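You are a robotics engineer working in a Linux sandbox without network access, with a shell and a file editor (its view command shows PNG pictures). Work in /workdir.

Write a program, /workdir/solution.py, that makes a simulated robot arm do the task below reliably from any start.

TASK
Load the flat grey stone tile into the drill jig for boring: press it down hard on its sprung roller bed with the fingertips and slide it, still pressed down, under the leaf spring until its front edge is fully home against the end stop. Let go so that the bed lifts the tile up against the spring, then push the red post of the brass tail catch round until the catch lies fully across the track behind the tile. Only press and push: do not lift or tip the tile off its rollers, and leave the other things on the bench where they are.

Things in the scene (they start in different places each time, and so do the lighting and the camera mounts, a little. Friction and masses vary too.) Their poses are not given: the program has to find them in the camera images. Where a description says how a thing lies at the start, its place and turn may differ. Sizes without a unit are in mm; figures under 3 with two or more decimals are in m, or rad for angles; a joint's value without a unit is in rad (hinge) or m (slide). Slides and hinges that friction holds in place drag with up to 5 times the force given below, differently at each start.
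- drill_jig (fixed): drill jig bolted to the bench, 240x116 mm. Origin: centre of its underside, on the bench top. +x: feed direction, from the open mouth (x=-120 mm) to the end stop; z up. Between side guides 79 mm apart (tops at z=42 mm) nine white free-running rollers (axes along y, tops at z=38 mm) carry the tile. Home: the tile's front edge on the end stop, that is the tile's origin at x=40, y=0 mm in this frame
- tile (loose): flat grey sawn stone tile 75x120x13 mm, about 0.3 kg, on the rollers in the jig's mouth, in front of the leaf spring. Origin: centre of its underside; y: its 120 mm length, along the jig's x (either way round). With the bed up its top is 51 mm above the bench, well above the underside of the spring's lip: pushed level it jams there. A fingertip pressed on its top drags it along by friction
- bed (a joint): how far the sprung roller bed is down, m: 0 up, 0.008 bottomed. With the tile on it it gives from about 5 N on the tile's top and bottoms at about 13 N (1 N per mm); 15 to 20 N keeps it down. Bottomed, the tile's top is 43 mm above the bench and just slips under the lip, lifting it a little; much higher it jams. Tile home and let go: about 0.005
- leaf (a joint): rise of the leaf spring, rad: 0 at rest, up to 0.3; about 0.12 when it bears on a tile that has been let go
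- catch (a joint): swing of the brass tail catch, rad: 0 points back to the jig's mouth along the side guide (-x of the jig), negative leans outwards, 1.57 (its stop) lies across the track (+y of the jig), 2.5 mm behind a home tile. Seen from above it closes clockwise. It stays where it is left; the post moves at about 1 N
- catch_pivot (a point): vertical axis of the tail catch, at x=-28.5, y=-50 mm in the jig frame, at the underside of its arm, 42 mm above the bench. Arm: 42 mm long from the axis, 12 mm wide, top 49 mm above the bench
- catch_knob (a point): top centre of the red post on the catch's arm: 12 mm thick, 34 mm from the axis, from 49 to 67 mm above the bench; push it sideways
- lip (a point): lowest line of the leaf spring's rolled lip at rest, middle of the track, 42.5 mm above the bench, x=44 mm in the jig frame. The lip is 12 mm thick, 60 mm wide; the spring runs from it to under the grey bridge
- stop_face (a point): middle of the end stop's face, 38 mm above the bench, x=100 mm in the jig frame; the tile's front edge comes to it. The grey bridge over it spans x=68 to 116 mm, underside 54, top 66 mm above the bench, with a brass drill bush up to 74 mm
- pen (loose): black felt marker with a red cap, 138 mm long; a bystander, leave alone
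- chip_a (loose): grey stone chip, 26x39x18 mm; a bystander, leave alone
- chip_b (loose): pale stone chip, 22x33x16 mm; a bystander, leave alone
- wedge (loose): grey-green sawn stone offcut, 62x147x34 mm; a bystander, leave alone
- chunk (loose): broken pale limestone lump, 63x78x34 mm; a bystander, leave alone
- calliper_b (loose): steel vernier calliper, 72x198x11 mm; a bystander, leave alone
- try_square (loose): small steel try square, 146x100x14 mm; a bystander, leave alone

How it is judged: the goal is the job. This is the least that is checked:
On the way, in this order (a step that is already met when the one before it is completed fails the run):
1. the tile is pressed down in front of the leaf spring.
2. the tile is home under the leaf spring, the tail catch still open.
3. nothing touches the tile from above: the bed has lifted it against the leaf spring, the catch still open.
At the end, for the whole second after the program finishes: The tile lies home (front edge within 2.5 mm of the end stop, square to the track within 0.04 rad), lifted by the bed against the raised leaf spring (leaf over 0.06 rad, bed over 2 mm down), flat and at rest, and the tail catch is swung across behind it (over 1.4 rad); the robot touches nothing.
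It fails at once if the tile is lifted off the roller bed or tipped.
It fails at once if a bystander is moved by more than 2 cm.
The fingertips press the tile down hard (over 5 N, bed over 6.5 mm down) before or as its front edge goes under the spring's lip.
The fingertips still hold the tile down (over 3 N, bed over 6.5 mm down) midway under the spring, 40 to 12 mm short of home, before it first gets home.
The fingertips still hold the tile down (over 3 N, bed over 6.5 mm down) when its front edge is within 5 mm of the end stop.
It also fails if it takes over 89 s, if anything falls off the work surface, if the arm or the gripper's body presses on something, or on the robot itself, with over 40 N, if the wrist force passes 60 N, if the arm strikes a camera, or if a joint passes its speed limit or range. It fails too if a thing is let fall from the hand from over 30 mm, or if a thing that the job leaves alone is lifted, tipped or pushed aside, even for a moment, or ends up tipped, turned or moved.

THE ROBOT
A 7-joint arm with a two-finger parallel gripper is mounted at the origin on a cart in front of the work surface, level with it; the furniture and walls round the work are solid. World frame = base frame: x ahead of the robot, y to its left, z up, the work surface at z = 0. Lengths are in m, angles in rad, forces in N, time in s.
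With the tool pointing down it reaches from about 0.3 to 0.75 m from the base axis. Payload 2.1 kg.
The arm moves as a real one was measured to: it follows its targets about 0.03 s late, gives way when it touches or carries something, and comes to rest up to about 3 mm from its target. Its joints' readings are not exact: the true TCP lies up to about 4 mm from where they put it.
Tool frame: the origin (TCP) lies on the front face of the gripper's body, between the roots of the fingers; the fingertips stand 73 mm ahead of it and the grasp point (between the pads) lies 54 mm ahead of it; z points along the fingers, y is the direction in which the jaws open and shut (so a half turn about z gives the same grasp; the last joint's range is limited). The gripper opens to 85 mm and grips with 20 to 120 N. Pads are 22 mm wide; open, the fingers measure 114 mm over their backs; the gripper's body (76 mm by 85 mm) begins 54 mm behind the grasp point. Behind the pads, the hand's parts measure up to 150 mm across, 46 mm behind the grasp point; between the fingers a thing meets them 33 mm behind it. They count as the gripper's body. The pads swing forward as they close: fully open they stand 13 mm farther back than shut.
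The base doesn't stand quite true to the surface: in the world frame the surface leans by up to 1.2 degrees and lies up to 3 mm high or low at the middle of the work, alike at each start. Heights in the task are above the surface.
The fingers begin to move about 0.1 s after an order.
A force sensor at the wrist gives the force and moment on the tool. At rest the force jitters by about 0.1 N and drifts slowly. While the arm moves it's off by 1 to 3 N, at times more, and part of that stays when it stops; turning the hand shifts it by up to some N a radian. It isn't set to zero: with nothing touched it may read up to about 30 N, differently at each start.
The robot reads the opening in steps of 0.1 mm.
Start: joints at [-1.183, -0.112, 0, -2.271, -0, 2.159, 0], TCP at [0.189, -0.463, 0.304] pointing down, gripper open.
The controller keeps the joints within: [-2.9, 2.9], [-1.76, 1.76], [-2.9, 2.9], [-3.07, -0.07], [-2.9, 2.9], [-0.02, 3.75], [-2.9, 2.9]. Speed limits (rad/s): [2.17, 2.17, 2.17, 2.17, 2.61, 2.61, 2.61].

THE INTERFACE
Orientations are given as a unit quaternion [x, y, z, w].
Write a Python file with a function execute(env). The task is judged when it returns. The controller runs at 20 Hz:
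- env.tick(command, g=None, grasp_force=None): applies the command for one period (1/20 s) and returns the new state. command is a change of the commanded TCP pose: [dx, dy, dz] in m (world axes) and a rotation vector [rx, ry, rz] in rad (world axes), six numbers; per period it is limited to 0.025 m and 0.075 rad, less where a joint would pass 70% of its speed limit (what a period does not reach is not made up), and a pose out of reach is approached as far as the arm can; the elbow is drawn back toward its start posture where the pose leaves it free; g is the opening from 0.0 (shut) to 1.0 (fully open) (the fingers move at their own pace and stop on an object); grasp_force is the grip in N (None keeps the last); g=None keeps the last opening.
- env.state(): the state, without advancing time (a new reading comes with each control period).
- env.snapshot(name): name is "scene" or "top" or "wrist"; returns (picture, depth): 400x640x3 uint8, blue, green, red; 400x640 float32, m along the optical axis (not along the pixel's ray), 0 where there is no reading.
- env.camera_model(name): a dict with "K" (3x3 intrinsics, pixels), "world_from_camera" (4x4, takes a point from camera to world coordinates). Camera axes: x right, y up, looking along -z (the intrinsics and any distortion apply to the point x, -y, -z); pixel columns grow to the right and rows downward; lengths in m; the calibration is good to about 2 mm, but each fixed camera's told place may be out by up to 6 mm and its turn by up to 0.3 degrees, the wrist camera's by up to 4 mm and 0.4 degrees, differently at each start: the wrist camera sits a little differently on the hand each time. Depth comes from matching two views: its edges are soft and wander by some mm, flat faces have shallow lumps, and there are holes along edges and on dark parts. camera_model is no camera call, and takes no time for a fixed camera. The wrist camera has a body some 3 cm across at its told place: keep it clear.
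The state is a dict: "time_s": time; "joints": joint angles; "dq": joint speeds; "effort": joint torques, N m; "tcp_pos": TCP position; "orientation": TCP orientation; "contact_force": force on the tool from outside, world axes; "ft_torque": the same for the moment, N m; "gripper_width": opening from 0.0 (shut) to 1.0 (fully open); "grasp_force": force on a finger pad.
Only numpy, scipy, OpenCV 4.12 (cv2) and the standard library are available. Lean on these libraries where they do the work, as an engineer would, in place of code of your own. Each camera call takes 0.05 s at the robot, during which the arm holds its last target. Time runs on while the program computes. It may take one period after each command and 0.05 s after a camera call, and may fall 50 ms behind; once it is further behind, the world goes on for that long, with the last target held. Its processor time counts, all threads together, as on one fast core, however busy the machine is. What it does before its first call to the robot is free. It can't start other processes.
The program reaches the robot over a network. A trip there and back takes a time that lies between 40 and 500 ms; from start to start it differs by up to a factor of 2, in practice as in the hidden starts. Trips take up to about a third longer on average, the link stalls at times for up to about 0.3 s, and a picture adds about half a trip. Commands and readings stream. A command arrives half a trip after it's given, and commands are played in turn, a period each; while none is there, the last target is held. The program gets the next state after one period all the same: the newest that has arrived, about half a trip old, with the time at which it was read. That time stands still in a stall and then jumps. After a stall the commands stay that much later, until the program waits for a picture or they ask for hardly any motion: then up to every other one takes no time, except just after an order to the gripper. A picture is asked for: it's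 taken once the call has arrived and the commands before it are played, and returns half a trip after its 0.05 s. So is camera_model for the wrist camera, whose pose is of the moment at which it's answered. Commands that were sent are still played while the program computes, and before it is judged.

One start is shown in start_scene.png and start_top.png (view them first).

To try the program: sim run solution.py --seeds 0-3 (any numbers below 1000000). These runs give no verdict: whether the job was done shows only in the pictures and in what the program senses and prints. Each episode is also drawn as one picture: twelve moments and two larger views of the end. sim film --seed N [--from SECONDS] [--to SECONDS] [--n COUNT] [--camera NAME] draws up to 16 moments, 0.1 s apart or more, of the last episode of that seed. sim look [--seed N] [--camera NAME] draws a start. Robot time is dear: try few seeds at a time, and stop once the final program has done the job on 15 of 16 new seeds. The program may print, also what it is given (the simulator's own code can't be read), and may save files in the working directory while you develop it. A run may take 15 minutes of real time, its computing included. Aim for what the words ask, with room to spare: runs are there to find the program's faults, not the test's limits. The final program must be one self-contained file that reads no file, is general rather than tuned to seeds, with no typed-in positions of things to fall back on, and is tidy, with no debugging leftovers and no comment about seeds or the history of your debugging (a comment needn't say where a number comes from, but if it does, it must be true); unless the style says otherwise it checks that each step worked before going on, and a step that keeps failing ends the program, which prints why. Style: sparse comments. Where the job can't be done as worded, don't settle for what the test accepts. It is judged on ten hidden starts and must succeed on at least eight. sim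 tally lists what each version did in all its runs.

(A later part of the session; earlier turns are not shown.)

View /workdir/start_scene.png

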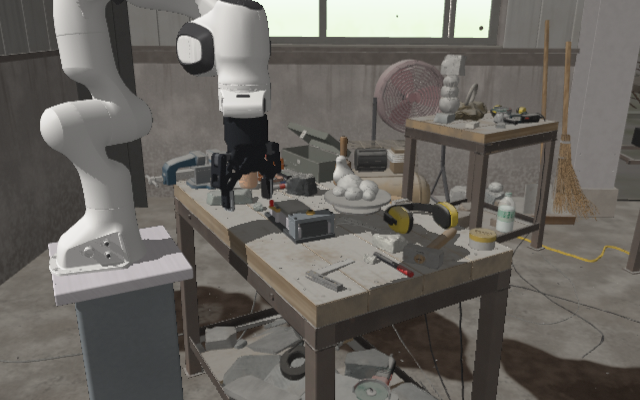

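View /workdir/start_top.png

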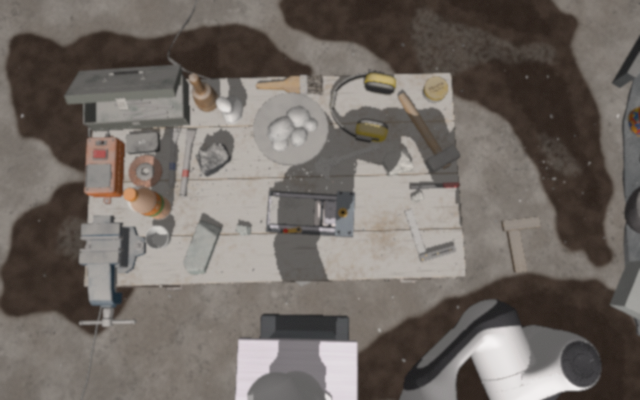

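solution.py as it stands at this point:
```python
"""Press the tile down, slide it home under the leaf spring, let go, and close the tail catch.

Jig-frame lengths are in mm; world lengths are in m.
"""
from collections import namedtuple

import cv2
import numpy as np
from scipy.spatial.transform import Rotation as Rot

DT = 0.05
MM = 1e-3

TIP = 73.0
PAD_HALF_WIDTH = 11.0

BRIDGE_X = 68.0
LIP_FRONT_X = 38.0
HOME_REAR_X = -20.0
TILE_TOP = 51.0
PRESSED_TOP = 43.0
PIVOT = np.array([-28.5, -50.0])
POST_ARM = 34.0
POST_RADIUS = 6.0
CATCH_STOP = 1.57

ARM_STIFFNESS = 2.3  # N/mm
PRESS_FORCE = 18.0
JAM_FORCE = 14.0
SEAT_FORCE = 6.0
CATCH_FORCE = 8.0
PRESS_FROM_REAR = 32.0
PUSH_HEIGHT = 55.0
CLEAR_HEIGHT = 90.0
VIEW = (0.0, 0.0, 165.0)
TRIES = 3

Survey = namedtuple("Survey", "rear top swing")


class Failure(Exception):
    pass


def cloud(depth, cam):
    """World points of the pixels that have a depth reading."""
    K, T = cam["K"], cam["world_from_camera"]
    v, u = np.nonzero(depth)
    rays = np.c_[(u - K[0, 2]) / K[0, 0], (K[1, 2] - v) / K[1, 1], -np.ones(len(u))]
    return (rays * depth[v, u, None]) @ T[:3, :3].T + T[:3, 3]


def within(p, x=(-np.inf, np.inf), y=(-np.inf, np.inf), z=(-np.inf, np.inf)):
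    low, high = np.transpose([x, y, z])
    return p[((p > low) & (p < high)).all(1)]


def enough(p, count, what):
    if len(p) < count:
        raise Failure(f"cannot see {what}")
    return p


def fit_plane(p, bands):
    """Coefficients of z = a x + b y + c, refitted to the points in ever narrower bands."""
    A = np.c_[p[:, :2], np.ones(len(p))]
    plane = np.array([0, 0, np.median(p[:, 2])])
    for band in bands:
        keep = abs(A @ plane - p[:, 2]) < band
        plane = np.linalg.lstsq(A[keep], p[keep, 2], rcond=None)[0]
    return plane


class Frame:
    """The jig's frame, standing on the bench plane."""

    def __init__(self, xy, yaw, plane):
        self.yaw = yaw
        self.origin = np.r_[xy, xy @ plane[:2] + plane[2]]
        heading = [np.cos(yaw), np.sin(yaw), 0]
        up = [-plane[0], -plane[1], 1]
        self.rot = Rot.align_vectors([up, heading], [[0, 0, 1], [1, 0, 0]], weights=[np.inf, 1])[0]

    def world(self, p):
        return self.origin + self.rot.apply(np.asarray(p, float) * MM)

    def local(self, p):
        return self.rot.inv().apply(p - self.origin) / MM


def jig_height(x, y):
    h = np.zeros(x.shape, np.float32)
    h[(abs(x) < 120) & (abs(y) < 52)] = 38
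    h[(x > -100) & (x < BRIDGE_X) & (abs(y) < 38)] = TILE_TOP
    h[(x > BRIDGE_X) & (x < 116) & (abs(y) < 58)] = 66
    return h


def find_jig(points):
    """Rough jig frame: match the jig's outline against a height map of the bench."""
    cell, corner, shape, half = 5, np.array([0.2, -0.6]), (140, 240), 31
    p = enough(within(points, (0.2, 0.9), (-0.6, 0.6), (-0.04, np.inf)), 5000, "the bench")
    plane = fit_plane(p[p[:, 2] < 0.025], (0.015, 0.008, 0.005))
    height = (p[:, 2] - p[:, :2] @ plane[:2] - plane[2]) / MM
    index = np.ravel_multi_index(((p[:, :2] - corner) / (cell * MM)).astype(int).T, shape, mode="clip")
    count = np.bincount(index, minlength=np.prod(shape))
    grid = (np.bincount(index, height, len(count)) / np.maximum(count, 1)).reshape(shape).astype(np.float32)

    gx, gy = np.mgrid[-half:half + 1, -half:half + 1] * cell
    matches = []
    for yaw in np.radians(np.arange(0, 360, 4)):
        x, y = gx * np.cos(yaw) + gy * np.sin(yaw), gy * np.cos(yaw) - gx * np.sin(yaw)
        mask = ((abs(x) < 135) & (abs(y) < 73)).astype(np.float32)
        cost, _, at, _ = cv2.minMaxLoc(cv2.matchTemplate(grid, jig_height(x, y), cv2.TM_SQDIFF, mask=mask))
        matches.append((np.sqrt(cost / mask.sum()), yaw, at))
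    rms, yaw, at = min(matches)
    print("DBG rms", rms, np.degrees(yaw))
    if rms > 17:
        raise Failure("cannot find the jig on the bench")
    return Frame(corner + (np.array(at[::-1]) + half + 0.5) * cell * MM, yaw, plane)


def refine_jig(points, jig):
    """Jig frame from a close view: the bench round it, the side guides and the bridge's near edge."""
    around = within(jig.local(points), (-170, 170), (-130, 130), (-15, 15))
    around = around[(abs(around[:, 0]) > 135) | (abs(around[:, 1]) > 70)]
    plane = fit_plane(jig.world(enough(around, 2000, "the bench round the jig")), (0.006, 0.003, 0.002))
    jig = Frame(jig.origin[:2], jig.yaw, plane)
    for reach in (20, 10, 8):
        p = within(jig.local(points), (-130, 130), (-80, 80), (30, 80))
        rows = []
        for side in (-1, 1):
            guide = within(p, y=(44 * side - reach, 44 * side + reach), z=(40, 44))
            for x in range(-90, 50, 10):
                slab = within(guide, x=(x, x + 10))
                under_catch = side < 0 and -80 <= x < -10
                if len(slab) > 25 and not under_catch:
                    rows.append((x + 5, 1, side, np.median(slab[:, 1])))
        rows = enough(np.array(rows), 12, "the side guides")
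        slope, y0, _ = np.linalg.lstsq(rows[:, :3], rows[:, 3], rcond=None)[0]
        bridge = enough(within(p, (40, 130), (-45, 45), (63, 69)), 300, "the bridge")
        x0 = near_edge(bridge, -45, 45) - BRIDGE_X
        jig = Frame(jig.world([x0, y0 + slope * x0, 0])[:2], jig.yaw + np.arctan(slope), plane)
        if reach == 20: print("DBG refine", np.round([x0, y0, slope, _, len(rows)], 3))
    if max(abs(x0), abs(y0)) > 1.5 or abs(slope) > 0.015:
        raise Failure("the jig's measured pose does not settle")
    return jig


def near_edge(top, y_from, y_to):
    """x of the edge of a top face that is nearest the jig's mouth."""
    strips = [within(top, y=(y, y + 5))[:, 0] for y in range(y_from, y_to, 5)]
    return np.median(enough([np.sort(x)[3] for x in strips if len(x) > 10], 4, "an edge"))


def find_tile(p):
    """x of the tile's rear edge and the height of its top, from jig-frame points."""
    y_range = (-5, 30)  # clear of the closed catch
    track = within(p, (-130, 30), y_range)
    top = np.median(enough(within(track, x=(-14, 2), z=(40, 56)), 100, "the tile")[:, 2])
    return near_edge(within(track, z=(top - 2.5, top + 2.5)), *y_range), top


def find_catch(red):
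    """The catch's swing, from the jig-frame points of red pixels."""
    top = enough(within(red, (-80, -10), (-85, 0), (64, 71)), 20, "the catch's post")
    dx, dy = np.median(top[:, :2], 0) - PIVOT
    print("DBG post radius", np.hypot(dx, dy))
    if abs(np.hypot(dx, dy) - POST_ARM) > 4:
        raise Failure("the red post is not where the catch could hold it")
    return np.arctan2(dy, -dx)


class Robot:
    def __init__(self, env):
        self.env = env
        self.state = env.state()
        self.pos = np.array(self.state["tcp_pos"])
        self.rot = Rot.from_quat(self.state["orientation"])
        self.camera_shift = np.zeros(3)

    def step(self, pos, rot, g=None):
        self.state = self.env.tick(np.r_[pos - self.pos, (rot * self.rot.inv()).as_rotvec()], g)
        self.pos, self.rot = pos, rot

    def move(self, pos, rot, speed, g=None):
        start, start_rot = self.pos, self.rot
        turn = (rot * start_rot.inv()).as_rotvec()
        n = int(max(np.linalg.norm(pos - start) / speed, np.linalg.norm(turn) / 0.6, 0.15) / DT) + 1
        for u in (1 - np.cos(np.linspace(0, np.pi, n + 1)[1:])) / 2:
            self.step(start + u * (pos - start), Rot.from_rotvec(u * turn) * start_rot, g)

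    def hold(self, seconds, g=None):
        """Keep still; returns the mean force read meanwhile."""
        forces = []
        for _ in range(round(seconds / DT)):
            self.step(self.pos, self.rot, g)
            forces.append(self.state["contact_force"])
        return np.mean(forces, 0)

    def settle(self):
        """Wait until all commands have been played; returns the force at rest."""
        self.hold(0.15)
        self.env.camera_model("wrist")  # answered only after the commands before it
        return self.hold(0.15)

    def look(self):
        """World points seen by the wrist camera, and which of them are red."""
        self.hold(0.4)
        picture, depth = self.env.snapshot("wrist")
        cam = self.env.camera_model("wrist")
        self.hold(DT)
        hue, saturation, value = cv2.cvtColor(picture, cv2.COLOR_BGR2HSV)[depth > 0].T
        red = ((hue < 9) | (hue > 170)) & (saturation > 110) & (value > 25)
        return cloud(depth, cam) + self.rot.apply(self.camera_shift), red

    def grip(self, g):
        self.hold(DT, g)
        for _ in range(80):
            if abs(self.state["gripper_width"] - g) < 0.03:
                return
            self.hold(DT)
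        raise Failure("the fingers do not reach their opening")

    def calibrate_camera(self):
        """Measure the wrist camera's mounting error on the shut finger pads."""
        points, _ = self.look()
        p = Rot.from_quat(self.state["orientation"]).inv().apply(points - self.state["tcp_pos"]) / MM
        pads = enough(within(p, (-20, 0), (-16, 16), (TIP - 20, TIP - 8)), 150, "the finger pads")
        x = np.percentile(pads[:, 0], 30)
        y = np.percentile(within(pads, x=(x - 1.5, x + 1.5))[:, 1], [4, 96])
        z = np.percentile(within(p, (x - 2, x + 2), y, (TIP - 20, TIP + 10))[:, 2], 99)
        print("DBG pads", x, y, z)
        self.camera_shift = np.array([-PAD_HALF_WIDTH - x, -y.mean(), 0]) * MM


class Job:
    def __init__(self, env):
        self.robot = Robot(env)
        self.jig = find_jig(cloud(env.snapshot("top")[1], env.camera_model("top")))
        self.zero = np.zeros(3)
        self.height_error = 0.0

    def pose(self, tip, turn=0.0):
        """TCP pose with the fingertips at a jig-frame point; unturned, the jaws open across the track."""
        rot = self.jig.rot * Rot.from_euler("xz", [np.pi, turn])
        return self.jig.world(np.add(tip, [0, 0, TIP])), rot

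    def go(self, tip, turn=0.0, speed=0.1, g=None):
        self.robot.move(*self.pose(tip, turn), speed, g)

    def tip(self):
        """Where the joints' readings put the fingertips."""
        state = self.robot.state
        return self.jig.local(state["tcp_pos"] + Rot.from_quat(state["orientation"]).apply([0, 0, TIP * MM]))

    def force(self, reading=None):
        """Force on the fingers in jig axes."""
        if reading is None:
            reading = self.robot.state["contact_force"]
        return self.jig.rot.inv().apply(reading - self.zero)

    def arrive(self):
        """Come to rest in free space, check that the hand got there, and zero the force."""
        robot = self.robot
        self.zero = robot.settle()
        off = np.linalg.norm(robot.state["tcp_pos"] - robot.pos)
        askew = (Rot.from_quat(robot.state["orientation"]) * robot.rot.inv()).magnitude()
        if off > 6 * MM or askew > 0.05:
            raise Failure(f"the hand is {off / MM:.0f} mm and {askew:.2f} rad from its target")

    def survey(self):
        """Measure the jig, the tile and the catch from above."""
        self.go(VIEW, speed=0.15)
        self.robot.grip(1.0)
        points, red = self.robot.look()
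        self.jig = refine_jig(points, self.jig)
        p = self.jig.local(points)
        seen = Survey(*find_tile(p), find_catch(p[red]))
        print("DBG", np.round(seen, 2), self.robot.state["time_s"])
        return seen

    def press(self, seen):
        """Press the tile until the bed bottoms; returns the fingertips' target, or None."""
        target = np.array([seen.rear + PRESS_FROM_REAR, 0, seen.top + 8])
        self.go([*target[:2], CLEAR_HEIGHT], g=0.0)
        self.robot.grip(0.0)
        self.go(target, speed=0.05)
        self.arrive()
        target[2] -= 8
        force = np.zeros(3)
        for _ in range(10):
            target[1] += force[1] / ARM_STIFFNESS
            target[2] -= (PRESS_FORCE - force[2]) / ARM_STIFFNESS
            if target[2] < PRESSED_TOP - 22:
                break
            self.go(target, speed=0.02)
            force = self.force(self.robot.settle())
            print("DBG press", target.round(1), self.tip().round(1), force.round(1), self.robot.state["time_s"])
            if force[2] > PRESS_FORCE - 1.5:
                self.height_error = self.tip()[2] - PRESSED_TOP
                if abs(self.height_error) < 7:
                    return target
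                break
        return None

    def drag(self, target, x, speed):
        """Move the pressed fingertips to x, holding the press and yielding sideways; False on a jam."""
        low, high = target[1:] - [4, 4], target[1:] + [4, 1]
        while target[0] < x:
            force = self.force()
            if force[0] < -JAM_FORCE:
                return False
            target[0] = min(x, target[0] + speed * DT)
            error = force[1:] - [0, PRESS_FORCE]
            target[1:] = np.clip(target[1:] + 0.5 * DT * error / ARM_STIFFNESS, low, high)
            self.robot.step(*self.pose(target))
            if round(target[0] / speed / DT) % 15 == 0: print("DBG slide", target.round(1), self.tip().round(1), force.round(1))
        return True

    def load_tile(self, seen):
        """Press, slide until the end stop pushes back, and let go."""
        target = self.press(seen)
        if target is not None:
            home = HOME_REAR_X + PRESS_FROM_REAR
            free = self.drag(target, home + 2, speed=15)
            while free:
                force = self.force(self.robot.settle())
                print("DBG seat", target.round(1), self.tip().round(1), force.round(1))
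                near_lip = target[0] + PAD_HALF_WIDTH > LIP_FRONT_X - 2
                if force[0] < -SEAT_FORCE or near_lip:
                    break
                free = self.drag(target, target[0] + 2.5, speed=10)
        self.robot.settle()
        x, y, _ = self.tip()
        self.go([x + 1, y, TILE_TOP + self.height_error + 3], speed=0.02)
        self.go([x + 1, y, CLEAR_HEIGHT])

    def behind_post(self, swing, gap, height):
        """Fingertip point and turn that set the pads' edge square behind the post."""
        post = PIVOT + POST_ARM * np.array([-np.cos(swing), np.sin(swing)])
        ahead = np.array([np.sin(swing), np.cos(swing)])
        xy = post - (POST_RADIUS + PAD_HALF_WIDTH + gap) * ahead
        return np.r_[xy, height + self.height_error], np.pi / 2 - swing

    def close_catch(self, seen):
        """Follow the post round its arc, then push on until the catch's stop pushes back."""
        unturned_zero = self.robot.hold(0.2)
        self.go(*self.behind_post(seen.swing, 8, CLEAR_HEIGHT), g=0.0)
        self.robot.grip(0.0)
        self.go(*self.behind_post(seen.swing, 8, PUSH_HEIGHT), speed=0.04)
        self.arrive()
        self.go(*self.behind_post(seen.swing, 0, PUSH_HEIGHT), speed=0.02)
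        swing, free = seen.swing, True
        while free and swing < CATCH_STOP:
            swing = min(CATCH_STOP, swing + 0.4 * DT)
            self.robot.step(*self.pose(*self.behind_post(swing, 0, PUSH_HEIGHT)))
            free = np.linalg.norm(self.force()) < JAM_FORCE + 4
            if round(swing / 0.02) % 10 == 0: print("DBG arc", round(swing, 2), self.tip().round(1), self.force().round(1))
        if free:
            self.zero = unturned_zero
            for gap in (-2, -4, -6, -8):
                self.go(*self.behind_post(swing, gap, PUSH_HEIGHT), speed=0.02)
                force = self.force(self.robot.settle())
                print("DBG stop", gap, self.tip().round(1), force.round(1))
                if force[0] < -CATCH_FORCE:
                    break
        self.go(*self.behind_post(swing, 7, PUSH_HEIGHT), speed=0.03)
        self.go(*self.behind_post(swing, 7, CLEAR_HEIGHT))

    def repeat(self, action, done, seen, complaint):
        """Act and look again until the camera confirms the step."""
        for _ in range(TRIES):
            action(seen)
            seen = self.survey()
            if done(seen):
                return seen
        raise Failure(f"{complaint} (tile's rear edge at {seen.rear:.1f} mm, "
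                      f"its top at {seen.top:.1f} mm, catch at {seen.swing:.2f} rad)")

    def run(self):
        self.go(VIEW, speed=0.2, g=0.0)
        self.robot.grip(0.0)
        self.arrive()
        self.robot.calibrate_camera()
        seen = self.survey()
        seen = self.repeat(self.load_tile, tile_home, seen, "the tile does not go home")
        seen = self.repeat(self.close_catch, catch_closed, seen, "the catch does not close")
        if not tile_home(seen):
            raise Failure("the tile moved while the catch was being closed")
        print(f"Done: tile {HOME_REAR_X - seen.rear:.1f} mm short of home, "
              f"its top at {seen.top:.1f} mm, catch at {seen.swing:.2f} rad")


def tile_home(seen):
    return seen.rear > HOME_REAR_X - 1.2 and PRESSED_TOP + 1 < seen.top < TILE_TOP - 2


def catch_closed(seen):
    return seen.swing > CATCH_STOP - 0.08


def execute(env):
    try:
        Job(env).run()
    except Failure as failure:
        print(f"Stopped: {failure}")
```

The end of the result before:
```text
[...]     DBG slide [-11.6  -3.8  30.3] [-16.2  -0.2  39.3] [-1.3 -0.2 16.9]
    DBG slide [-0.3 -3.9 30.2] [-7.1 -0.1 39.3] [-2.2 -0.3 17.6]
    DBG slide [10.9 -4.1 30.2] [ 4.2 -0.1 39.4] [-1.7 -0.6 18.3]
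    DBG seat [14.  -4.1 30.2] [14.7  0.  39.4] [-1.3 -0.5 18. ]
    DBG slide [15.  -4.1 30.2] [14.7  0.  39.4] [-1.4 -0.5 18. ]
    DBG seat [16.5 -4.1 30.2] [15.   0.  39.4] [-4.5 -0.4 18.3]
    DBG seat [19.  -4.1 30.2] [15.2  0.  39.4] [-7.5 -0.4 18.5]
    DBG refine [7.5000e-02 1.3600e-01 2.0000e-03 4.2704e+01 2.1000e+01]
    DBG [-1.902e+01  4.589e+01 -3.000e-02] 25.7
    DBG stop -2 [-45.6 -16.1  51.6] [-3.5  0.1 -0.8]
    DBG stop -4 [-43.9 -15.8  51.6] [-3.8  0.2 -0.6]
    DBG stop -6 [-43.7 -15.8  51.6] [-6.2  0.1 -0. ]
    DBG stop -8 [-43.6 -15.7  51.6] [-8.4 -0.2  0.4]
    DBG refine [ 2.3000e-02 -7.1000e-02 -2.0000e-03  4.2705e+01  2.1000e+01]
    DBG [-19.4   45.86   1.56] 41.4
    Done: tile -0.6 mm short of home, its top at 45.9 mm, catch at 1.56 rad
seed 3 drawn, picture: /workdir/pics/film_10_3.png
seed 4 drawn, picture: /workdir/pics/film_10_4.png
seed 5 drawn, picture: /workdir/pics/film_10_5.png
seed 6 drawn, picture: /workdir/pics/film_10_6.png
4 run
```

```bash
cd /workdir; python3 - <<'E'
s=''.join(l for l in open('solution.py') if 'DBG' not in l)
def rep(a,b):
    global s
    assert s.count(a)==1,a
    s=s.replace(a,b)
rep('''        z = np.percentile(within(p, (x - 2, x + 2), y, (TIP - 20, TIP + 10))[:, 2], 99)
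''','')
rep('''        seen = Survey(*find_tile(p), find_catch(p[red]))
        return seen
''','''        return Survey(*find_tile(p), find_catch(p[red]))
''')
rep('''        raise Failure(f"{complaint} (tile's rear edge at {seen.rear:.1f} mm, "
                      f"its top at {seen.top:.1f} mm, catch at {seen.swing:.2f} rad)")
''','''            print(f"Not yet: {describe(seen)}")
        raise Failure(complaint)
''')
rep('''        print(f"Done: tile {HOME_REAR_X - seen.rear:.1f} mm short of home, "
              f"its top at {seen.top:.1f} mm, catch at {seen.swing:.2f} rad")
''','''        print(f"Done: {describe(seen)}")


def describe(seen):
    return (f"tile's rear edge at {seen.rear:.1f} mm (home {HOME_REAR_X:.0f}), "
            f"its top at {seen.top:.1f} mm, catch at {seen.swing:.2f} rad")
''')
rep('''        if target is not None:
''','''        if target is None:
            print("The bed did not bottom under the press")
        else:
''')
rep('Jig-frame lengths are in mm; world lengths are in m.','Jig-frame lengths are in mm, world lengths in m, forces in N.')
rep('LIP_FRONT_X = 38.0','LIP_EDGE_X = 38.0'); rep('LIP_FRONT_X','LIP_EDGE_X')
open('solution.py','w').write(s)
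t=s+'''
_drag=Job.drag; _n=[0]
def drag(self,target,x,speed):
    _n[0]+=1
    if _n[0]==1:
        _drag(self,target,x-14,speed); return False
    return _drag(self,target,x,speed)
Job.drag=drag
_cc=Job.close_catch; _m=[0]
def cc(self,seen):
    global CATCH_STOP
    _m[0]+=1
    if _m[0]==1: CATCH_STOP=0.9
    _cc(self,seen); CATCH_STOP=1.57
Job.close_catch=cc
'''
open('fault.py','w').write(t)
E
sim run fault.py --seeds 7; cat solution.py
```

```text
seed 7: ran (62.45 s, 0.25 s of it while the program computed)
  peaks (forces smoothed over 0.04 s; joint_speed as a share of its limit): {'wrist_N': 20.9, 'joint_speed': 0.35}
  printed:
    Not yet: tile's rear edge at -34.4 mm (home -20), its top at 45.9 mm, catch at -0.00 rad
    Not yet: tile's rear edge at -19.2 mm (home -20), its top at 45.8 mm, catch at 1.06 rad
    Done: tile's rear edge at -19.0 mm (home -20), its top at 45.8 mm, catch at 1.56 rad
seed 7 drawn, picture: /workdir/pics/film_11_7.png
1 run
"""Press the tile down, slide it home under the leaf spring, let go, and close the tail catch.

Jig-frame lengths are in mm, world lengths in m, forces in N.
"""
from collections import namedtuple

import cv2
import numpy as np
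from scipy.spatial.transform import Rotation as Rot

DT = 0.05
MM = 1e-3

TIP = 73.0
PAD_HALF_WIDTH = 11.0

BRIDGE_X = 68.0
LIP_EDGE_X = 38.0
HOME_REAR_X = -20.0
TILE_TOP = 51.0
PRESSED_TOP = 43.0
PIVOT = np.array([-28.5, -50.0])
POST_ARM = 34.0
POST_RADIUS = 6.0
CATCH_STOP = 1.57

ARM_STIFFNESS = 2.3  # N/mm
PRESS_FORCE = 18.0
JAM_FORCE = 14.0
SEAT_FORCE = 6.0
CATCH_FORCE = 8.0
PRESS_FROM_REAR = 32.0
PUSH_HEIGHT = 55.0
CLEAR_HEIGHT = 90.0
VIEW = (0.0, 0.0, 165.0)
TRIES = 3

Survey = namedtuple("Survey", "rear top swing")


class Failure(Exception):
    pass


def cloud(depth, cam):
    """World points of the pixels that have a depth reading."""
    K, T = cam["K"], cam["world_from_camera"]
    v, u = np.nonzero(depth)
    rays = np.c_[(u - K[0, 2]) / K[0, 0], (K[1, 2] - v) / K[1, 1], -np.ones(len(u))]
    return (rays * depth[v, u, None]) @ T[:3, :3].T + T[:3, 3]


def within(p, x=(-np.inf, np.inf), y=(-np.inf, np.inf), z=(-np.inf, np.inf)):
    low, high = np.transpose([x, y, z])
    return p[((p > low) & (p < high)).all(1)]


def enough(p, count, what):
    if len(p) < count:
        raise Failure(f"cannot see {what}")
    return p


def fit_plane(p, bands):
    """Coefficients of z = a x + b y + c, refitted to the points in ever narrower bands."""
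    A = np.c_[p[:, :2], np.ones(len(p))]
    plane = np.array([0, 0, np.median(p[:, 2])])
    for band in bands:
        keep = abs(A @ plane - p[:, 2]) < band
        plane = np.linalg.lstsq(A[keep], p[keep, 2], rcond=None)[0]
    return plane


class Frame:
    """The jig's frame, standing on the bench plane."""

    def __init__(self, xy, yaw, plane):
        self.yaw = yaw
        self.origin = np.r_[xy, xy @ plane[:2] + plane[2]]
        heading = [np.cos(yaw), np.sin(yaw), 0]
        up = [-plane[0], -plane[1], 1]
        self.rot = Rot.align_vectors([up, heading], [[0, 0, 1], [1, 0, 0]], weights=[np.inf, 1])[0]

    def world(self, p):
        return self.origin + self.rot.apply(np.asarray(p, float) * MM)

    def local(self, p):
        return self.rot.inv().apply(p - self.origin) / MM


def jig_height(x, y):
    h = np.zeros(x.shape, np.float32)
    h[(abs(x) < 120) & (abs(y) < 52)] = 38
    h[(x > -100) & (x < BRIDGE_X) & (abs(y) < 38)] = TILE_TOP
    h[(x > BRIDGE_X) & (x < 116) & (abs(y) < 58)] = 66
    return h


def find_jig(points):
    """Rough jig frame: match the jig's outline against a height map of the bench."""
    cell, corner, shape, half = 5, np.array([0.2, -0.6]), (140, 240), 31
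    p = enough(within(points, (0.2, 0.9), (-0.6, 0.6), (-0.04, np.inf)), 5000, "the bench")
    plane = fit_plane(p[p[:, 2] < 0.025], (0.015, 0.008, 0.005))
    height = (p[:, 2] - p[:, :2] @ plane[:2] - plane[2]) / MM
    index = np.ravel_multi_index(((p[:, :2] - corner) / (cell * MM)).astype(int).T, shape, mode="clip")
    count = np.bincount(index, minlength=np.prod(shape))
    grid = (np.bincount(index, height, len(count)) / np.maximum(count, 1)).reshape(shape).astype(np.float32)

    gx, gy = np.mgrid[-half:half + 1, -half:half + 1] * cell
    matches = []
    for yaw in np.radians(np.arange(0, 360, 4)):
        x, y = gx * np.cos(yaw) + gy * np.sin(yaw), gy * np.cos(yaw) - gx * np.sin(yaw)
        mask = ((abs(x) < 135) & (abs(y) < 73)).astype(np.float32)
        cost, _, at, _ = cv2.minMaxLoc(cv2.matchTemplate(grid, jig_height(x, y), cv2.TM_SQDIFF, mask=mask))
        matches.append((np.sqrt(cost / mask.sum()), yaw, at))
    rms, yaw, at = min(matches)
    if rms > 17:
        raise Failure("cannot find the jig on the bench")
    return Frame(corner + (np.array(at[::-1]) + half + 0.5) * cell * MM, yaw, plane)


def refine_jig(points, jig):
    """Jig frame from a close view: the bench round it, the side guides and the bridge's near edge."""
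    around = within(jig.local(points), (-170, 170), (-130, 130), (-15, 15))
    around = around[(abs(around[:, 0]) > 135) | (abs(around[:, 1]) > 70)]
    plane = fit_plane(jig.world(enough(around, 2000, "the bench round the jig")), (0.006, 0.003, 0.002))
    jig = Frame(jig.origin[:2], jig.yaw, plane)
    for reach in (20, 10, 8):
        p = within(jig.local(points), (-130, 130), (-80, 80), (30, 80))
        rows = []
        for side in (-1, 1):
            guide = within(p, y=(44 * side - reach, 44 * side + reach), z=(40, 44))
            for x in range(-90, 50, 10):
                slab = within(guide, x=(x, x + 10))
                under_catch = side < 0 and -80 <= x < -10
                if len(slab) > 25 and not under_catch:
                    rows.append((x + 5, 1, side, np.median(slab[:, 1])))
        rows = enough(np.array(rows), 12, "the side guides")
        slope, y0, _ = np.linalg.lstsq(rows[:, :3], rows[:, 3], rcond=None)[0]
        bridge = enough(within(p, (40, 130), (-45, 45), (63, 69)), 300, "the bridge")
        x0 = near_edge(bridge, -45, 45) - BRIDGE_X
        jig = Frame(jig.world([x0, y0 + slope * x0, 0])[:2], jig.yaw + np.arctan(slope), plane)
    if max(abs(x0), abs(y0)) > 1.5 or abs(slope) > 0.015:
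        raise Failure("the jig's measured pose does not settle")
    return jig


def near_edge(top, y_from, y_to):
    """x of the edge of a top face that is nearest the jig's mouth."""
    strips = [within(top, y=(y, y + 5))[:, 0] for y in range(y_from, y_to, 5)]
    return np.median(enough([np.sort(x)[3] for x in strips if len(x) > 10], 4, "an edge"))


def find_tile(p):
    """x of the tile's rear edge and the height of its top, from jig-frame points."""
    y_range = (-5, 30)  # clear of the closed catch
    track = within(p, (-130, 30), y_range)
    top = np.median(enough(within(track, x=(-14, 2), z=(40, 56)), 100, "the tile")[:, 2])
    return near_edge(within(track, z=(top - 2.5, top + 2.5)), *y_range), top


def find_catch(red):
    """The catch's swing, from the jig-frame points of red pixels."""
    top = enough(within(red, (-80, -10), (-85, 0), (64, 71)), 20, "the catch's post")
    dx, dy = np.median(top[:, :2], 0) - PIVOT
    if abs(np.hypot(dx, dy) - POST_ARM) > 4:
        raise Failure("the red post is not where the catch could hold it")
    return np.arctan2(dy, -dx)


class Robot:
    def __init__(self, env):
        self.env = env
        self.state = env.state()
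        self.pos = np.array(self.state["tcp_pos"])
        self.rot = Rot.from_quat(self.state["orientation"])
        self.camera_shift = np.zeros(3)

    def step(self, pos, rot, g=None):
        self.state = self.env.tick(np.r_[pos - self.pos, (rot * self.rot.inv()).as_rotvec()], g)
        self.pos, self.rot = pos, rot

    def move(self, pos, rot, speed, g=None):
        start, start_rot = self.pos, self.rot
        turn = (rot * start_rot.inv()).as_rotvec()
        n = int(max(np.linalg.norm(pos - start) / speed, np.linalg.norm(turn) / 0.6, 0.15) / DT) + 1
        for u in (1 - np.cos(np.linspace(0, np.pi, n + 1)[1:])) / 2:
            self.step(start + u * (pos - start), Rot.from_rotvec(u * turn) * start_rot, g)

    def hold(self, seconds, g=None):
        """Keep still; returns the mean force read meanwhile."""
        forces = []
        for _ in range(round(seconds / DT)):
            self.step(self.pos, self.rot, g)
            forces.append(self.state["contact_force"])
        return np.mean(forces, 0)

    def settle(self):
        """Wait until all commands have been played; returns the force at rest."""
        self.hold(0.15)
        self.env.camera_model("wrist")  # answered only after the commands before it
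        return self.hold(0.15)

    def look(self):
        """World points seen by the wrist camera, and which of them are red."""
        self.hold(0.4)
        picture, depth = self.env.snapshot("wrist")
        cam = self.env.camera_model("wrist")
        self.hold(DT)
        hue, saturation, value = cv2.cvtColor(picture, cv2.COLOR_BGR2HSV)[depth > 0].T
        red = ((hue < 9) | (hue > 170)) & (saturation > 110) & (value > 25)
        return cloud(depth, cam) + self.rot.apply(self.camera_shift), red

    def grip(self, g):
        self.hold(DT, g)
        for _ in range(80):
            if abs(self.state["gripper_width"] - g) < 0.03:
                return
            self.hold(DT)
        raise Failure("the fingers do not reach their opening")

    def calibrate_camera(self):
        """Measure the wrist camera's mounting error on the shut finger pads."""
        points, _ = self.look()
        p = Rot.from_quat(self.state["orientation"]).inv().apply(points - self.state["tcp_pos"]) / MM
        pads = enough(within(p, (-20, 0), (-16, 16), (TIP - 20, TIP - 8)), 150, "the finger pads")
        x = np.percentile(pads[:, 0], 30)
        y = np.percentile(within(pads, x=(x - 1.5, x + 1.5))[:, 1], [4, 96])
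        self.camera_shift = np.array([-PAD_HALF_WIDTH - x, -y.mean(), 0]) * MM


class Job:
    def __init__(self, env):
        self.robot = Robot(env)
        self.jig = find_jig(cloud(env.snapshot("top")[1], env.camera_model("top")))
        self.zero = np.zeros(3)
        self.height_error = 0.0

    def pose(self, tip, turn=0.0):
        """TCP pose with the fingertips at a jig-frame point; unturned, the jaws open across the track."""
        rot = self.jig.rot * Rot.from_euler("xz", [np.pi, turn])
        return self.jig.world(np.add(tip, [0, 0, TIP])), rot

    def go(self, tip, turn=0.0, speed=0.1, g=None):
        self.robot.move(*self.pose(tip, turn), speed, g)

    def tip(self):
        """Where the joints' readings put the fingertips."""
        state = self.robot.state
        return self.jig.local(state["tcp_pos"] + Rot.from_quat(state["orientation"]).apply([0, 0, TIP * MM]))

    def force(self, reading=None):
        """Force on the fingers in jig axes."""
        if reading is None:
            reading = self.robot.state["contact_force"]
        return self.jig.rot.inv().apply(reading - self.zero)

    def arrive(self):
        """Come to rest in free space, check that the hand got there, and zero the force."""
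        robot = self.robot
        self.zero = robot.settle()
        off = np.linalg.norm(robot.state["tcp_pos"] - robot.pos)
        askew = (Rot.from_quat(robot.state["orientation"]) * robot.rot.inv()).magnitude()
        if off > 6 * MM or askew > 0.05:
            raise Failure(f"the hand is {off / MM:.0f} mm and {askew:.2f} rad from its target")

    def survey(self):
        """Measure the jig, the tile and the catch from above."""
        self.go(VIEW, speed=0.15)
        self.robot.grip(1.0)
        points, red = self.robot.look()
        self.jig = refine_jig(points, self.jig)
        p = self.jig.local(points)
        return Survey(*find_tile(p), find_catch(p[red]))

    def press(self, seen):
        """Press the tile until the bed bottoms; returns the fingertips' target, or None."""
        target = np.array([seen.rear + PRESS_FROM_REAR, 0, seen.top + 8])
        self.go([*target[:2], CLEAR_HEIGHT], g=0.0)
        self.robot.grip(0.0)
        self.go(target, speed=0.05)
        self.arrive()
        target[2] -= 8
        force = np.zeros(3)
        for _ in range(10):
            target[1] += force[1] / ARM_STIFFNESS
            target[2] -= (PRESS_FORCE - force[2]) / ARM_STIFFNESS
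            if target[2] < PRESSED_TOP - 22:
                break
            self.go(target, speed=0.02)
            force = self.force(self.robot.settle())
            if force[2] > PRESS_FORCE - 1.5:
                self.height_error = self.tip()[2] - PRESSED_TOP
                if abs(self.height_error) < 7:
                    return target
                break
        return None

    def drag(self, target, x, speed):
        """Move the pressed fingertips to x, holding the press and yielding sideways; False on a jam."""
        low, high = target[1:] - [4, 4], target[1:] + [4, 1]
        while target[0] < x:
            force = self.force()
            if force[0] < -JAM_FORCE:
                return False
            target[0] = min(x, target[0] + speed * DT)
            error = force[1:] - [0, PRESS_FORCE]
            target[1:] = np.clip(target[1:] + 0.5 * DT * error / ARM_STIFFNESS, low, high)
            self.robot.step(*self.pose(target))
        return True

    def load_tile(self, seen):
        """Press, slide until the end stop pushes back, and let go."""
        target = self.press(seen)
        if target is None:
            print("The bed did not bottom under the press")
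        else:
            home = HOME_REAR_X + PRESS_FROM_REAR
            free = self.drag(target, home + 2, speed=15)
            while free:
                force = self.force(self.robot.settle())
                near_lip = target[0] + PAD_HALF_WIDTH > LIP_EDGE_X - 2
                if force[0] < -SEAT_FORCE or near_lip:
                    break
                free = self.drag(target, target[0] + 2.5, speed=10)
        self.robot.settle()
        x, y, _ = self.tip()
        self.go([x + 1, y, TILE_TOP + self.height_error + 3], speed=0.02)
        self.go([x + 1, y, CLEAR_HEIGHT])

    def behind_post(self, swing, gap, height):
        """Fingertip point and turn that set the pads' edge square behind the post."""
        post = PIVOT + POST_ARM * np.array([-np.cos(swing), np.sin(swing)])
        ahead = np.array([np.sin(swing), np.cos(swing)])
        xy = post - (POST_RADIUS + PAD_HALF_WIDTH + gap) * ahead
        return np.r_[xy, height + self.height_error], np.pi / 2 - swing

    def close_catch(self, seen):
        """Follow the post round its arc, then push on until the catch's stop pushes back."""
        unturned_zero = self.robot.hold(0.2)
        self.go(*self.behind_post(seen.swing, 8, CLEAR_HEIGHT), g=0.0)
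        self.robot.grip(0.0)
        self.go(*self.behind_post(seen.swing, 8, PUSH_HEIGHT), speed=0.04)
        self.arrive()
        self.go(*self.behind_post(seen.swing, 0, PUSH_HEIGHT), speed=0.02)
        swing, free = seen.swing, True
        while free and swing < CATCH_STOP:
            swing = min(CATCH_STOP, swing + 0.4 * DT)
            self.robot.step(*self.pose(*self.behind_post(swing, 0, PUSH_HEIGHT)))
            free = np.linalg.norm(self.force()) < JAM_FORCE + 4
        if free:
            self.zero = unturned_zero
            for gap in (-2, -4, -6, -8):
                self.go(*self.behind_post(swing, gap, PUSH_HEIGHT), speed=0.02)
                force = self.force(self.robot.settle())
                if force[0] < -CATCH_FORCE:
                    break
        self.go(*self.behind_post(swing, 7, PUSH_HEIGHT), speed=0.03)
        self.go(*self.behind_post(swing, 7, CLEAR_HEIGHT))

    def repeat(self, action, done, seen, complaint):
        """Act and look again until the camera confirms the step."""
        for _ in range(TRIES):
            action(seen)
            seen = self.survey()
            if done(seen):
                return seen
            print(f"Not yet: {describe(seen)}")
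        raise Failure(complaint)

    def run(self):
        self.go(VIEW, speed=0.2, g=0.0)
        self.robot.grip(0.0)
        self.arrive()
        self.robot.calibrate_camera()
        seen = self.survey()
        seen = self.repeat(self.load_tile, tile_home, seen, "the tile does not go home")
        seen = self.repeat(self.close_catch, catch_closed, seen, "the catch does not close")
        if not tile_home(seen):
            raise Failure("the tile moved while the catch was being closed")
        print(f"Done: {describe(seen)}")


def describe(seen):
    return (f"tile's rear edge at {seen.rear:.1f} mm (home {HOME_REAR_X:.0f}), "
            f"its top at {seen.top:.1f} mm, catch at {seen.swing:.2f} rad")


def tile_home(seen):
    return seen.rear > HOME_REAR_X - 1.2 and PRESSED_TOP + 1 < seen.top < TILE_TOP - 2


def catch_closed(seen):
    return seen.swing > CATCH_STOP - 0.08


def execute(env):
    try:
        Job(env).run()
    except Failure as failure:
        print(f"Stopped: {failure}")
```

```bash
cd /workdir; sim run solution.py --seeds 100-107
```

```text
seed 100: ran (42.42 s, 0.25 s of it while the program computed)
  peaks (forces smoothed over 0.04 s; joint_speed as a share of its limit): {'wrist_N': 19.98, 'joint_speed': 0.4}
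  printed:
    Done: tile's rear edge at -19.8 mm (home -20), its top at 46.3 mm, catch at 1.54 rad
seed 101: ran (44.77 s, 0.24 s of it while the program computed)
  peaks (forces smoothed over 0.04 s; joint_speed as a share of its limit): {'wrist_N': 20.95, 'joint_speed': 0.37}
  printed:
    Done: tile's rear edge at -18.8 mm (home -20), its top at 45.5 mm, catch at 1.56 rad
seed 102: ran (42.97 s, 0.25 s of it while the program computed)
  peaks (forces smoothed over 0.04 s; joint_speed as a share of its limit): {'wrist_N': 20.2, 'joint_speed': 0.34}
  printed:
    Done: tile's rear edge at -19.6 mm (home -20), its top at 45.8 mm, catch at 1.55 rad
seed 103: ran (38.88 s, 0.25 s of it while the program computed)
  peaks (forces smoothed over 0.04 s; joint_speed as a share of its limit): {'wrist_N': 20.83, 'joint_speed': 0.34}
  printed:
    Done: tile's rear edge at -19.5 mm (home -20), its top at 46.1 mm, catch at 1.55 rad
seed 104: ran (40.7 s, 0.24 s of it while the program computed)
  peaks (forces smoothed over 0.04 s; joint_speed as a share of its limit): {'wrist_N': 19.42, 'joint_speed': 0.36}
  printed:
    Done: tile's rear edge at -19.1 mm (home -20), its top at 45.5 mm, catch at 1.56 rad
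seed 105: ran (44.83 s, 0.24 s of it while the program computed)
  peaks (forces smoothed over 0.04 s; joint_speed as a share of its limit): {'wrist_N': 20.81, 'joint_speed': 0.33}
  printed:
    Done: tile's rear edge at -18.6 mm (home -20), its top at 45.7 mm, catch at 1.56 rad
seed 106: ran (43.51 s, 0.24 s of it while the program computed)
  peaks (forces smoothed over 0.04 s; joint_speed as a share of its limit): {'wrist_N': 19.92, 'joint_speed': 0.38}
  printed:
    Done: tile's rear edge at -19.1 mm (home -20), its top at 46.0 mm, catch at 1.56 rad
seed 107: ran (40.34 s, 0.23 s of it while the program computed)
  peaks (forces smoothed over 0.04 s; joint_speed as a share of its limit): {'wrist_N': 20.67, 'joint_speed': 0.35}
  printed:
    Done: tile's rear edge at -19.1 mm (home -20), its top at 45.7 mm, catch at 1.57 rad
seed 100 drawn, picture: /workdir/pics/film_19_100.png
seed 101 drawn, picture: /workdir/pics/film_19_101.png
seed 102 drawn, picture: /workdir/pics/film_19_102.png
seed 103 drawn, picture: /workdir/pics/film_19_103.png
seed 104 drawn, picture: /workdir/pics/film_19_104.png
seed 105 drawn, picture: /workdir/pics/film_19_105.png
seed 106 drawn, picture: /workdir/pics/film_19_106.png
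seed 107 drawn, picture: /workdir/pics/film_19_107.png
8 run
```

```bash
cd /workdir; sim run solution.py --seeds 108-115 | grep -v drawn; python3 -c "
import cv2,numpy as np,glob
ims=[cv2.imread(glob.glob(f'pics/film_*_{s}.png')[0]) for s in range(100,116)]
w=[i[675:,120:440] for i in ims]
cv2.imwrite('m.png',np.vstack([np.hstack(w[k:k+4]) for k in (0,4,8,12)]))
w=[cv2.resize(i[720:1040,620:1100],None,fx=.85,fy=.85) for i in ims]
cv2.imwrite('t.png',np.vstack([np.hstack(w[k:k+4]) for k in (0,4,8,12)]))
"; sim tally
```

View /workdir/m.png

View /workdir/t.png

```text
seed 108: ran (43.43 s, 0.24 s of it while the program computed)
  peaks (forces smoothed over 0.04 s; joint_speed as a share of its limit): {'wrist_N': 19.4, 'joint_speed': 0.33}
  printed:
    Done: tile's rear edge at -19.2 mm (home -20), its top at 46.0 mm, catch at 1.55 rad
seed 109: ran (40.03 s, 0.25 s of it while the program computed)
  peaks (forces smoothed over 0.04 s; joint_speed as a share of its limit): {'wrist_N': 20.07, 'joint_speed': 0.34}
  printed:
    Done: tile's rear edge at -19.0 mm (home -20), its top at 45.5 mm, catch at 1.55 rad
seed 110: ran (41.78 s, 0.24 s of it while the program computed)
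  peaks (forces smoothed over 0.04 s; joint_speed as a share of its limit): {'wrist_N': 19.33, 'joint_speed': 0.33}
  printed:
    Done: tile's rear edge at -19.7 mm (home -20), its top at 45.6 mm, catch at 1.55 rad
seed 111: ran (39.68 s, 0.27 s of it while the program computed)
  peaks (forces smoothed over 0.04 s; joint_speed as a share of its limit): {'wrist_N': 21.09, 'joint_speed': 0.34}
  printed:
    Done: tile's rear edge at -19.8 mm (home -20), its top at 45.8 mm, catch at 1.57 rad
seed 112: ran (40.95 s, 0.24 s of it while the program computed)
  peaks (forces smoothed over 0.04 s; joint_speed as a share of its limit): {'wrist_N': 18.3, 'joint_speed': 0.37}
  printed:
    Done: tile's rear edge at -18.6 mm (home -20), its top at 45.8 mm, catch at 1.57 rad
seed 113: ran (43.1 s, 0.23 s of it while the program computed)
  peaks (forces smoothed over 0.04 s; joint_speed as a share of its limit): {'wrist_N': 20.47, 'joint_speed': 0.34}
  printed:
    Done: tile's rear edge at -19.0 mm (home -20), its top at 45.6 mm, catch at 1.55 rad
seed 114: ran (42.02 s, 0.24 s of it while the program computed)
  peaks (forces smoothed over 0.04 s; joint_speed as a share of its limit): {'wrist_N': 20.37, 'joint_speed': 0.35}
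  printed:
    Done: tile's rear edge at -19.1 mm (home -20), its top at 45.7 mm, catch at 1.55 rad
seed 115: ran (39.67 s, 0.22 s of it while the program computed)
  peaks (forces smoothed over 0.04 s; joint_speed as a share of its limit): {'wrist_N': 20.18, 'joint_speed': 0.34}
  printed:
    Done: tile's rear edge at -19.2 mm (home -20), its top at 45.7 mm, catch at 1.55 rad
8 run
version 1, probe.py: 1 runs, on seeds 0; peak wrist force 0 N, highest fall 0 mm, largest shift of a thing to be left alone 0 mm
version 2, probe.py: 2 runs, on seeds 0-1; peak wrist force 3 N, highest fall 0 mm, largest shift of a thing to be left alone 0 mm
version 3, solution.py: 1 runs, on seeds 0; peak wrist force 24 N, highest fall 0 mm, largest shift of a thing to be left alone 0 mm
version 4, solution.py: 2 runs, on seeds 1-2; peak wrist force 20 N, highest fall 0 mm, largest shift of a thing to be left alone 0 mm
version 5, solution.py: 4 runs, on seeds 3-6; peak wrist force 20 N, highest fall 0 mm, largest shift of a thing to be left alone 0 mm
version 6, fault.py: 1 runs, on seeds 7; peak wrist force 21 N, highest fall 0 mm, largest shift of a thing to be left alone 0 mm
version 7, solution.py as it stands: 16 runs, on seeds 100-115; peak wrist force 21 N, highest fall 0 mm, largest shift of a thing to be left alone 0 mm
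```

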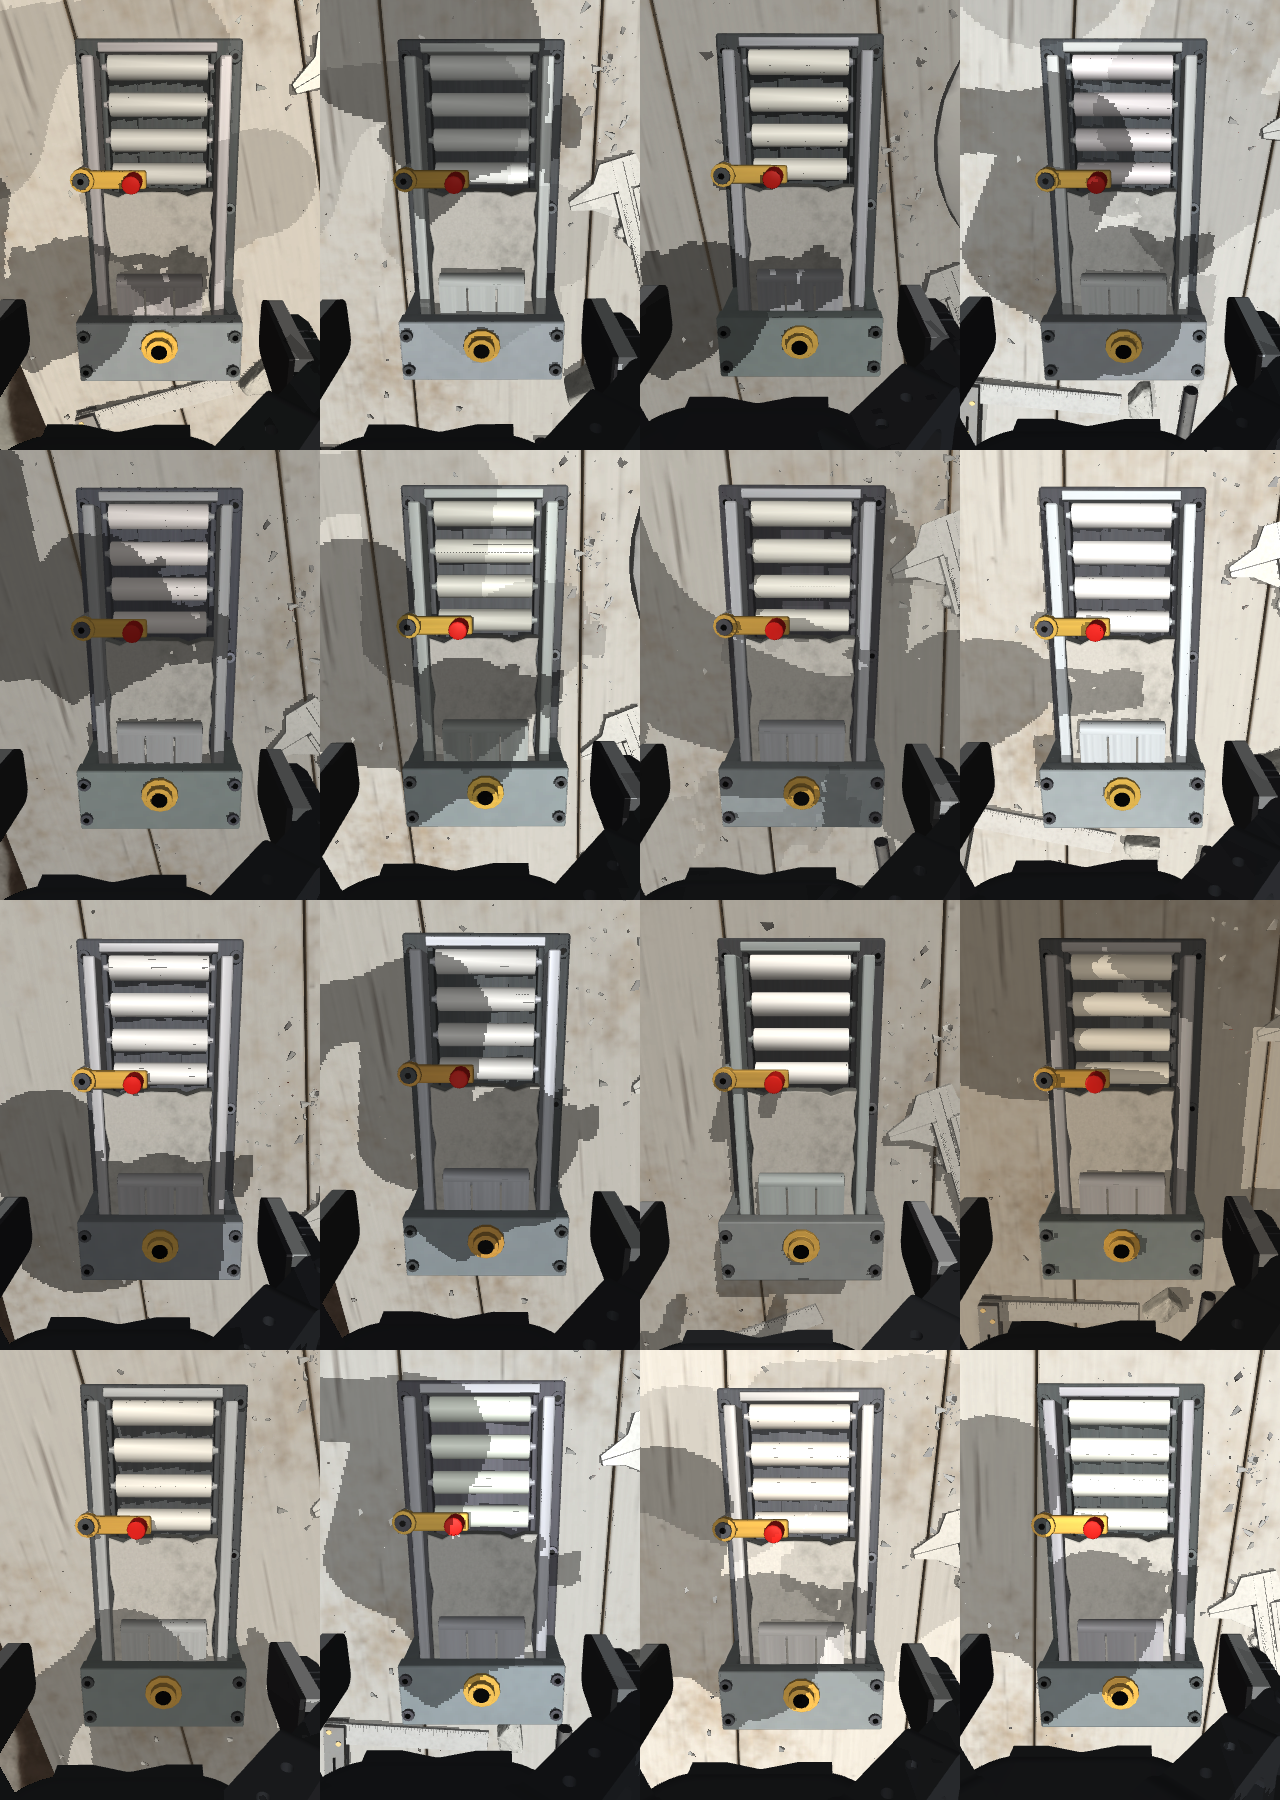

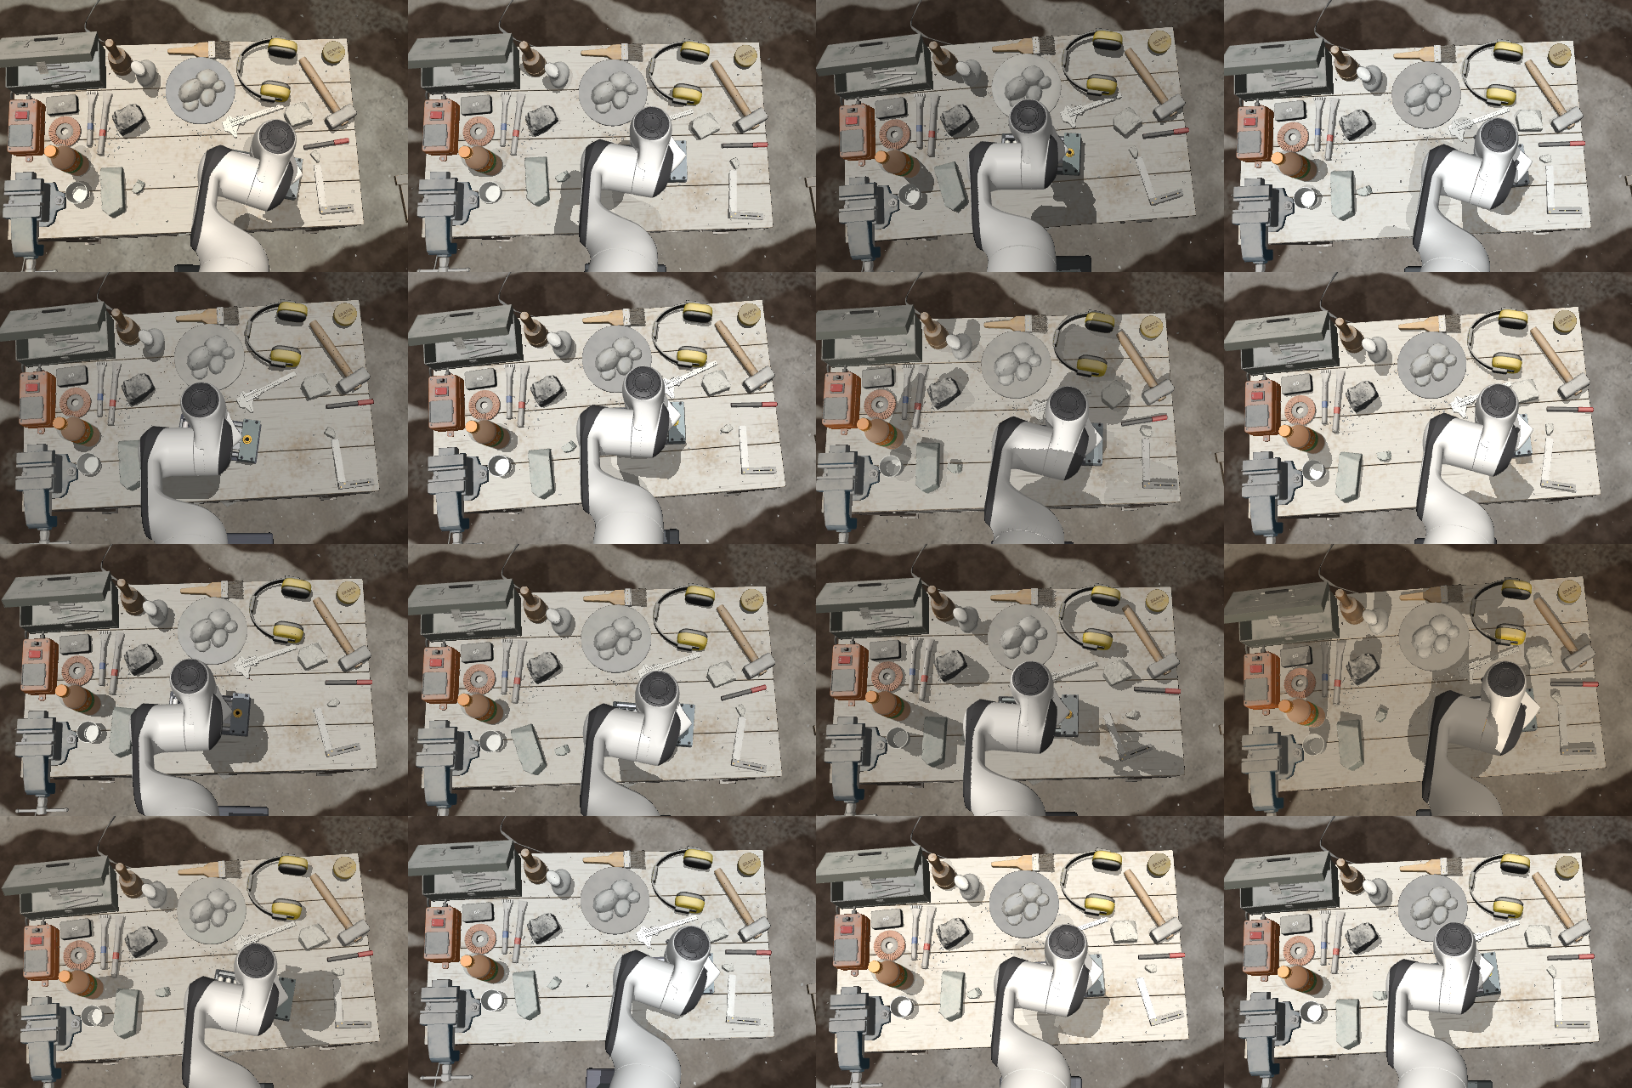

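```bash
cd /workdir; rm -rf base.py probe.py fault.py v.py v2.py p_*.pkl h.png m.png t.png __pycache__; ls
```

```text
pics
solution.py
start_scene.png
start_top.png
```

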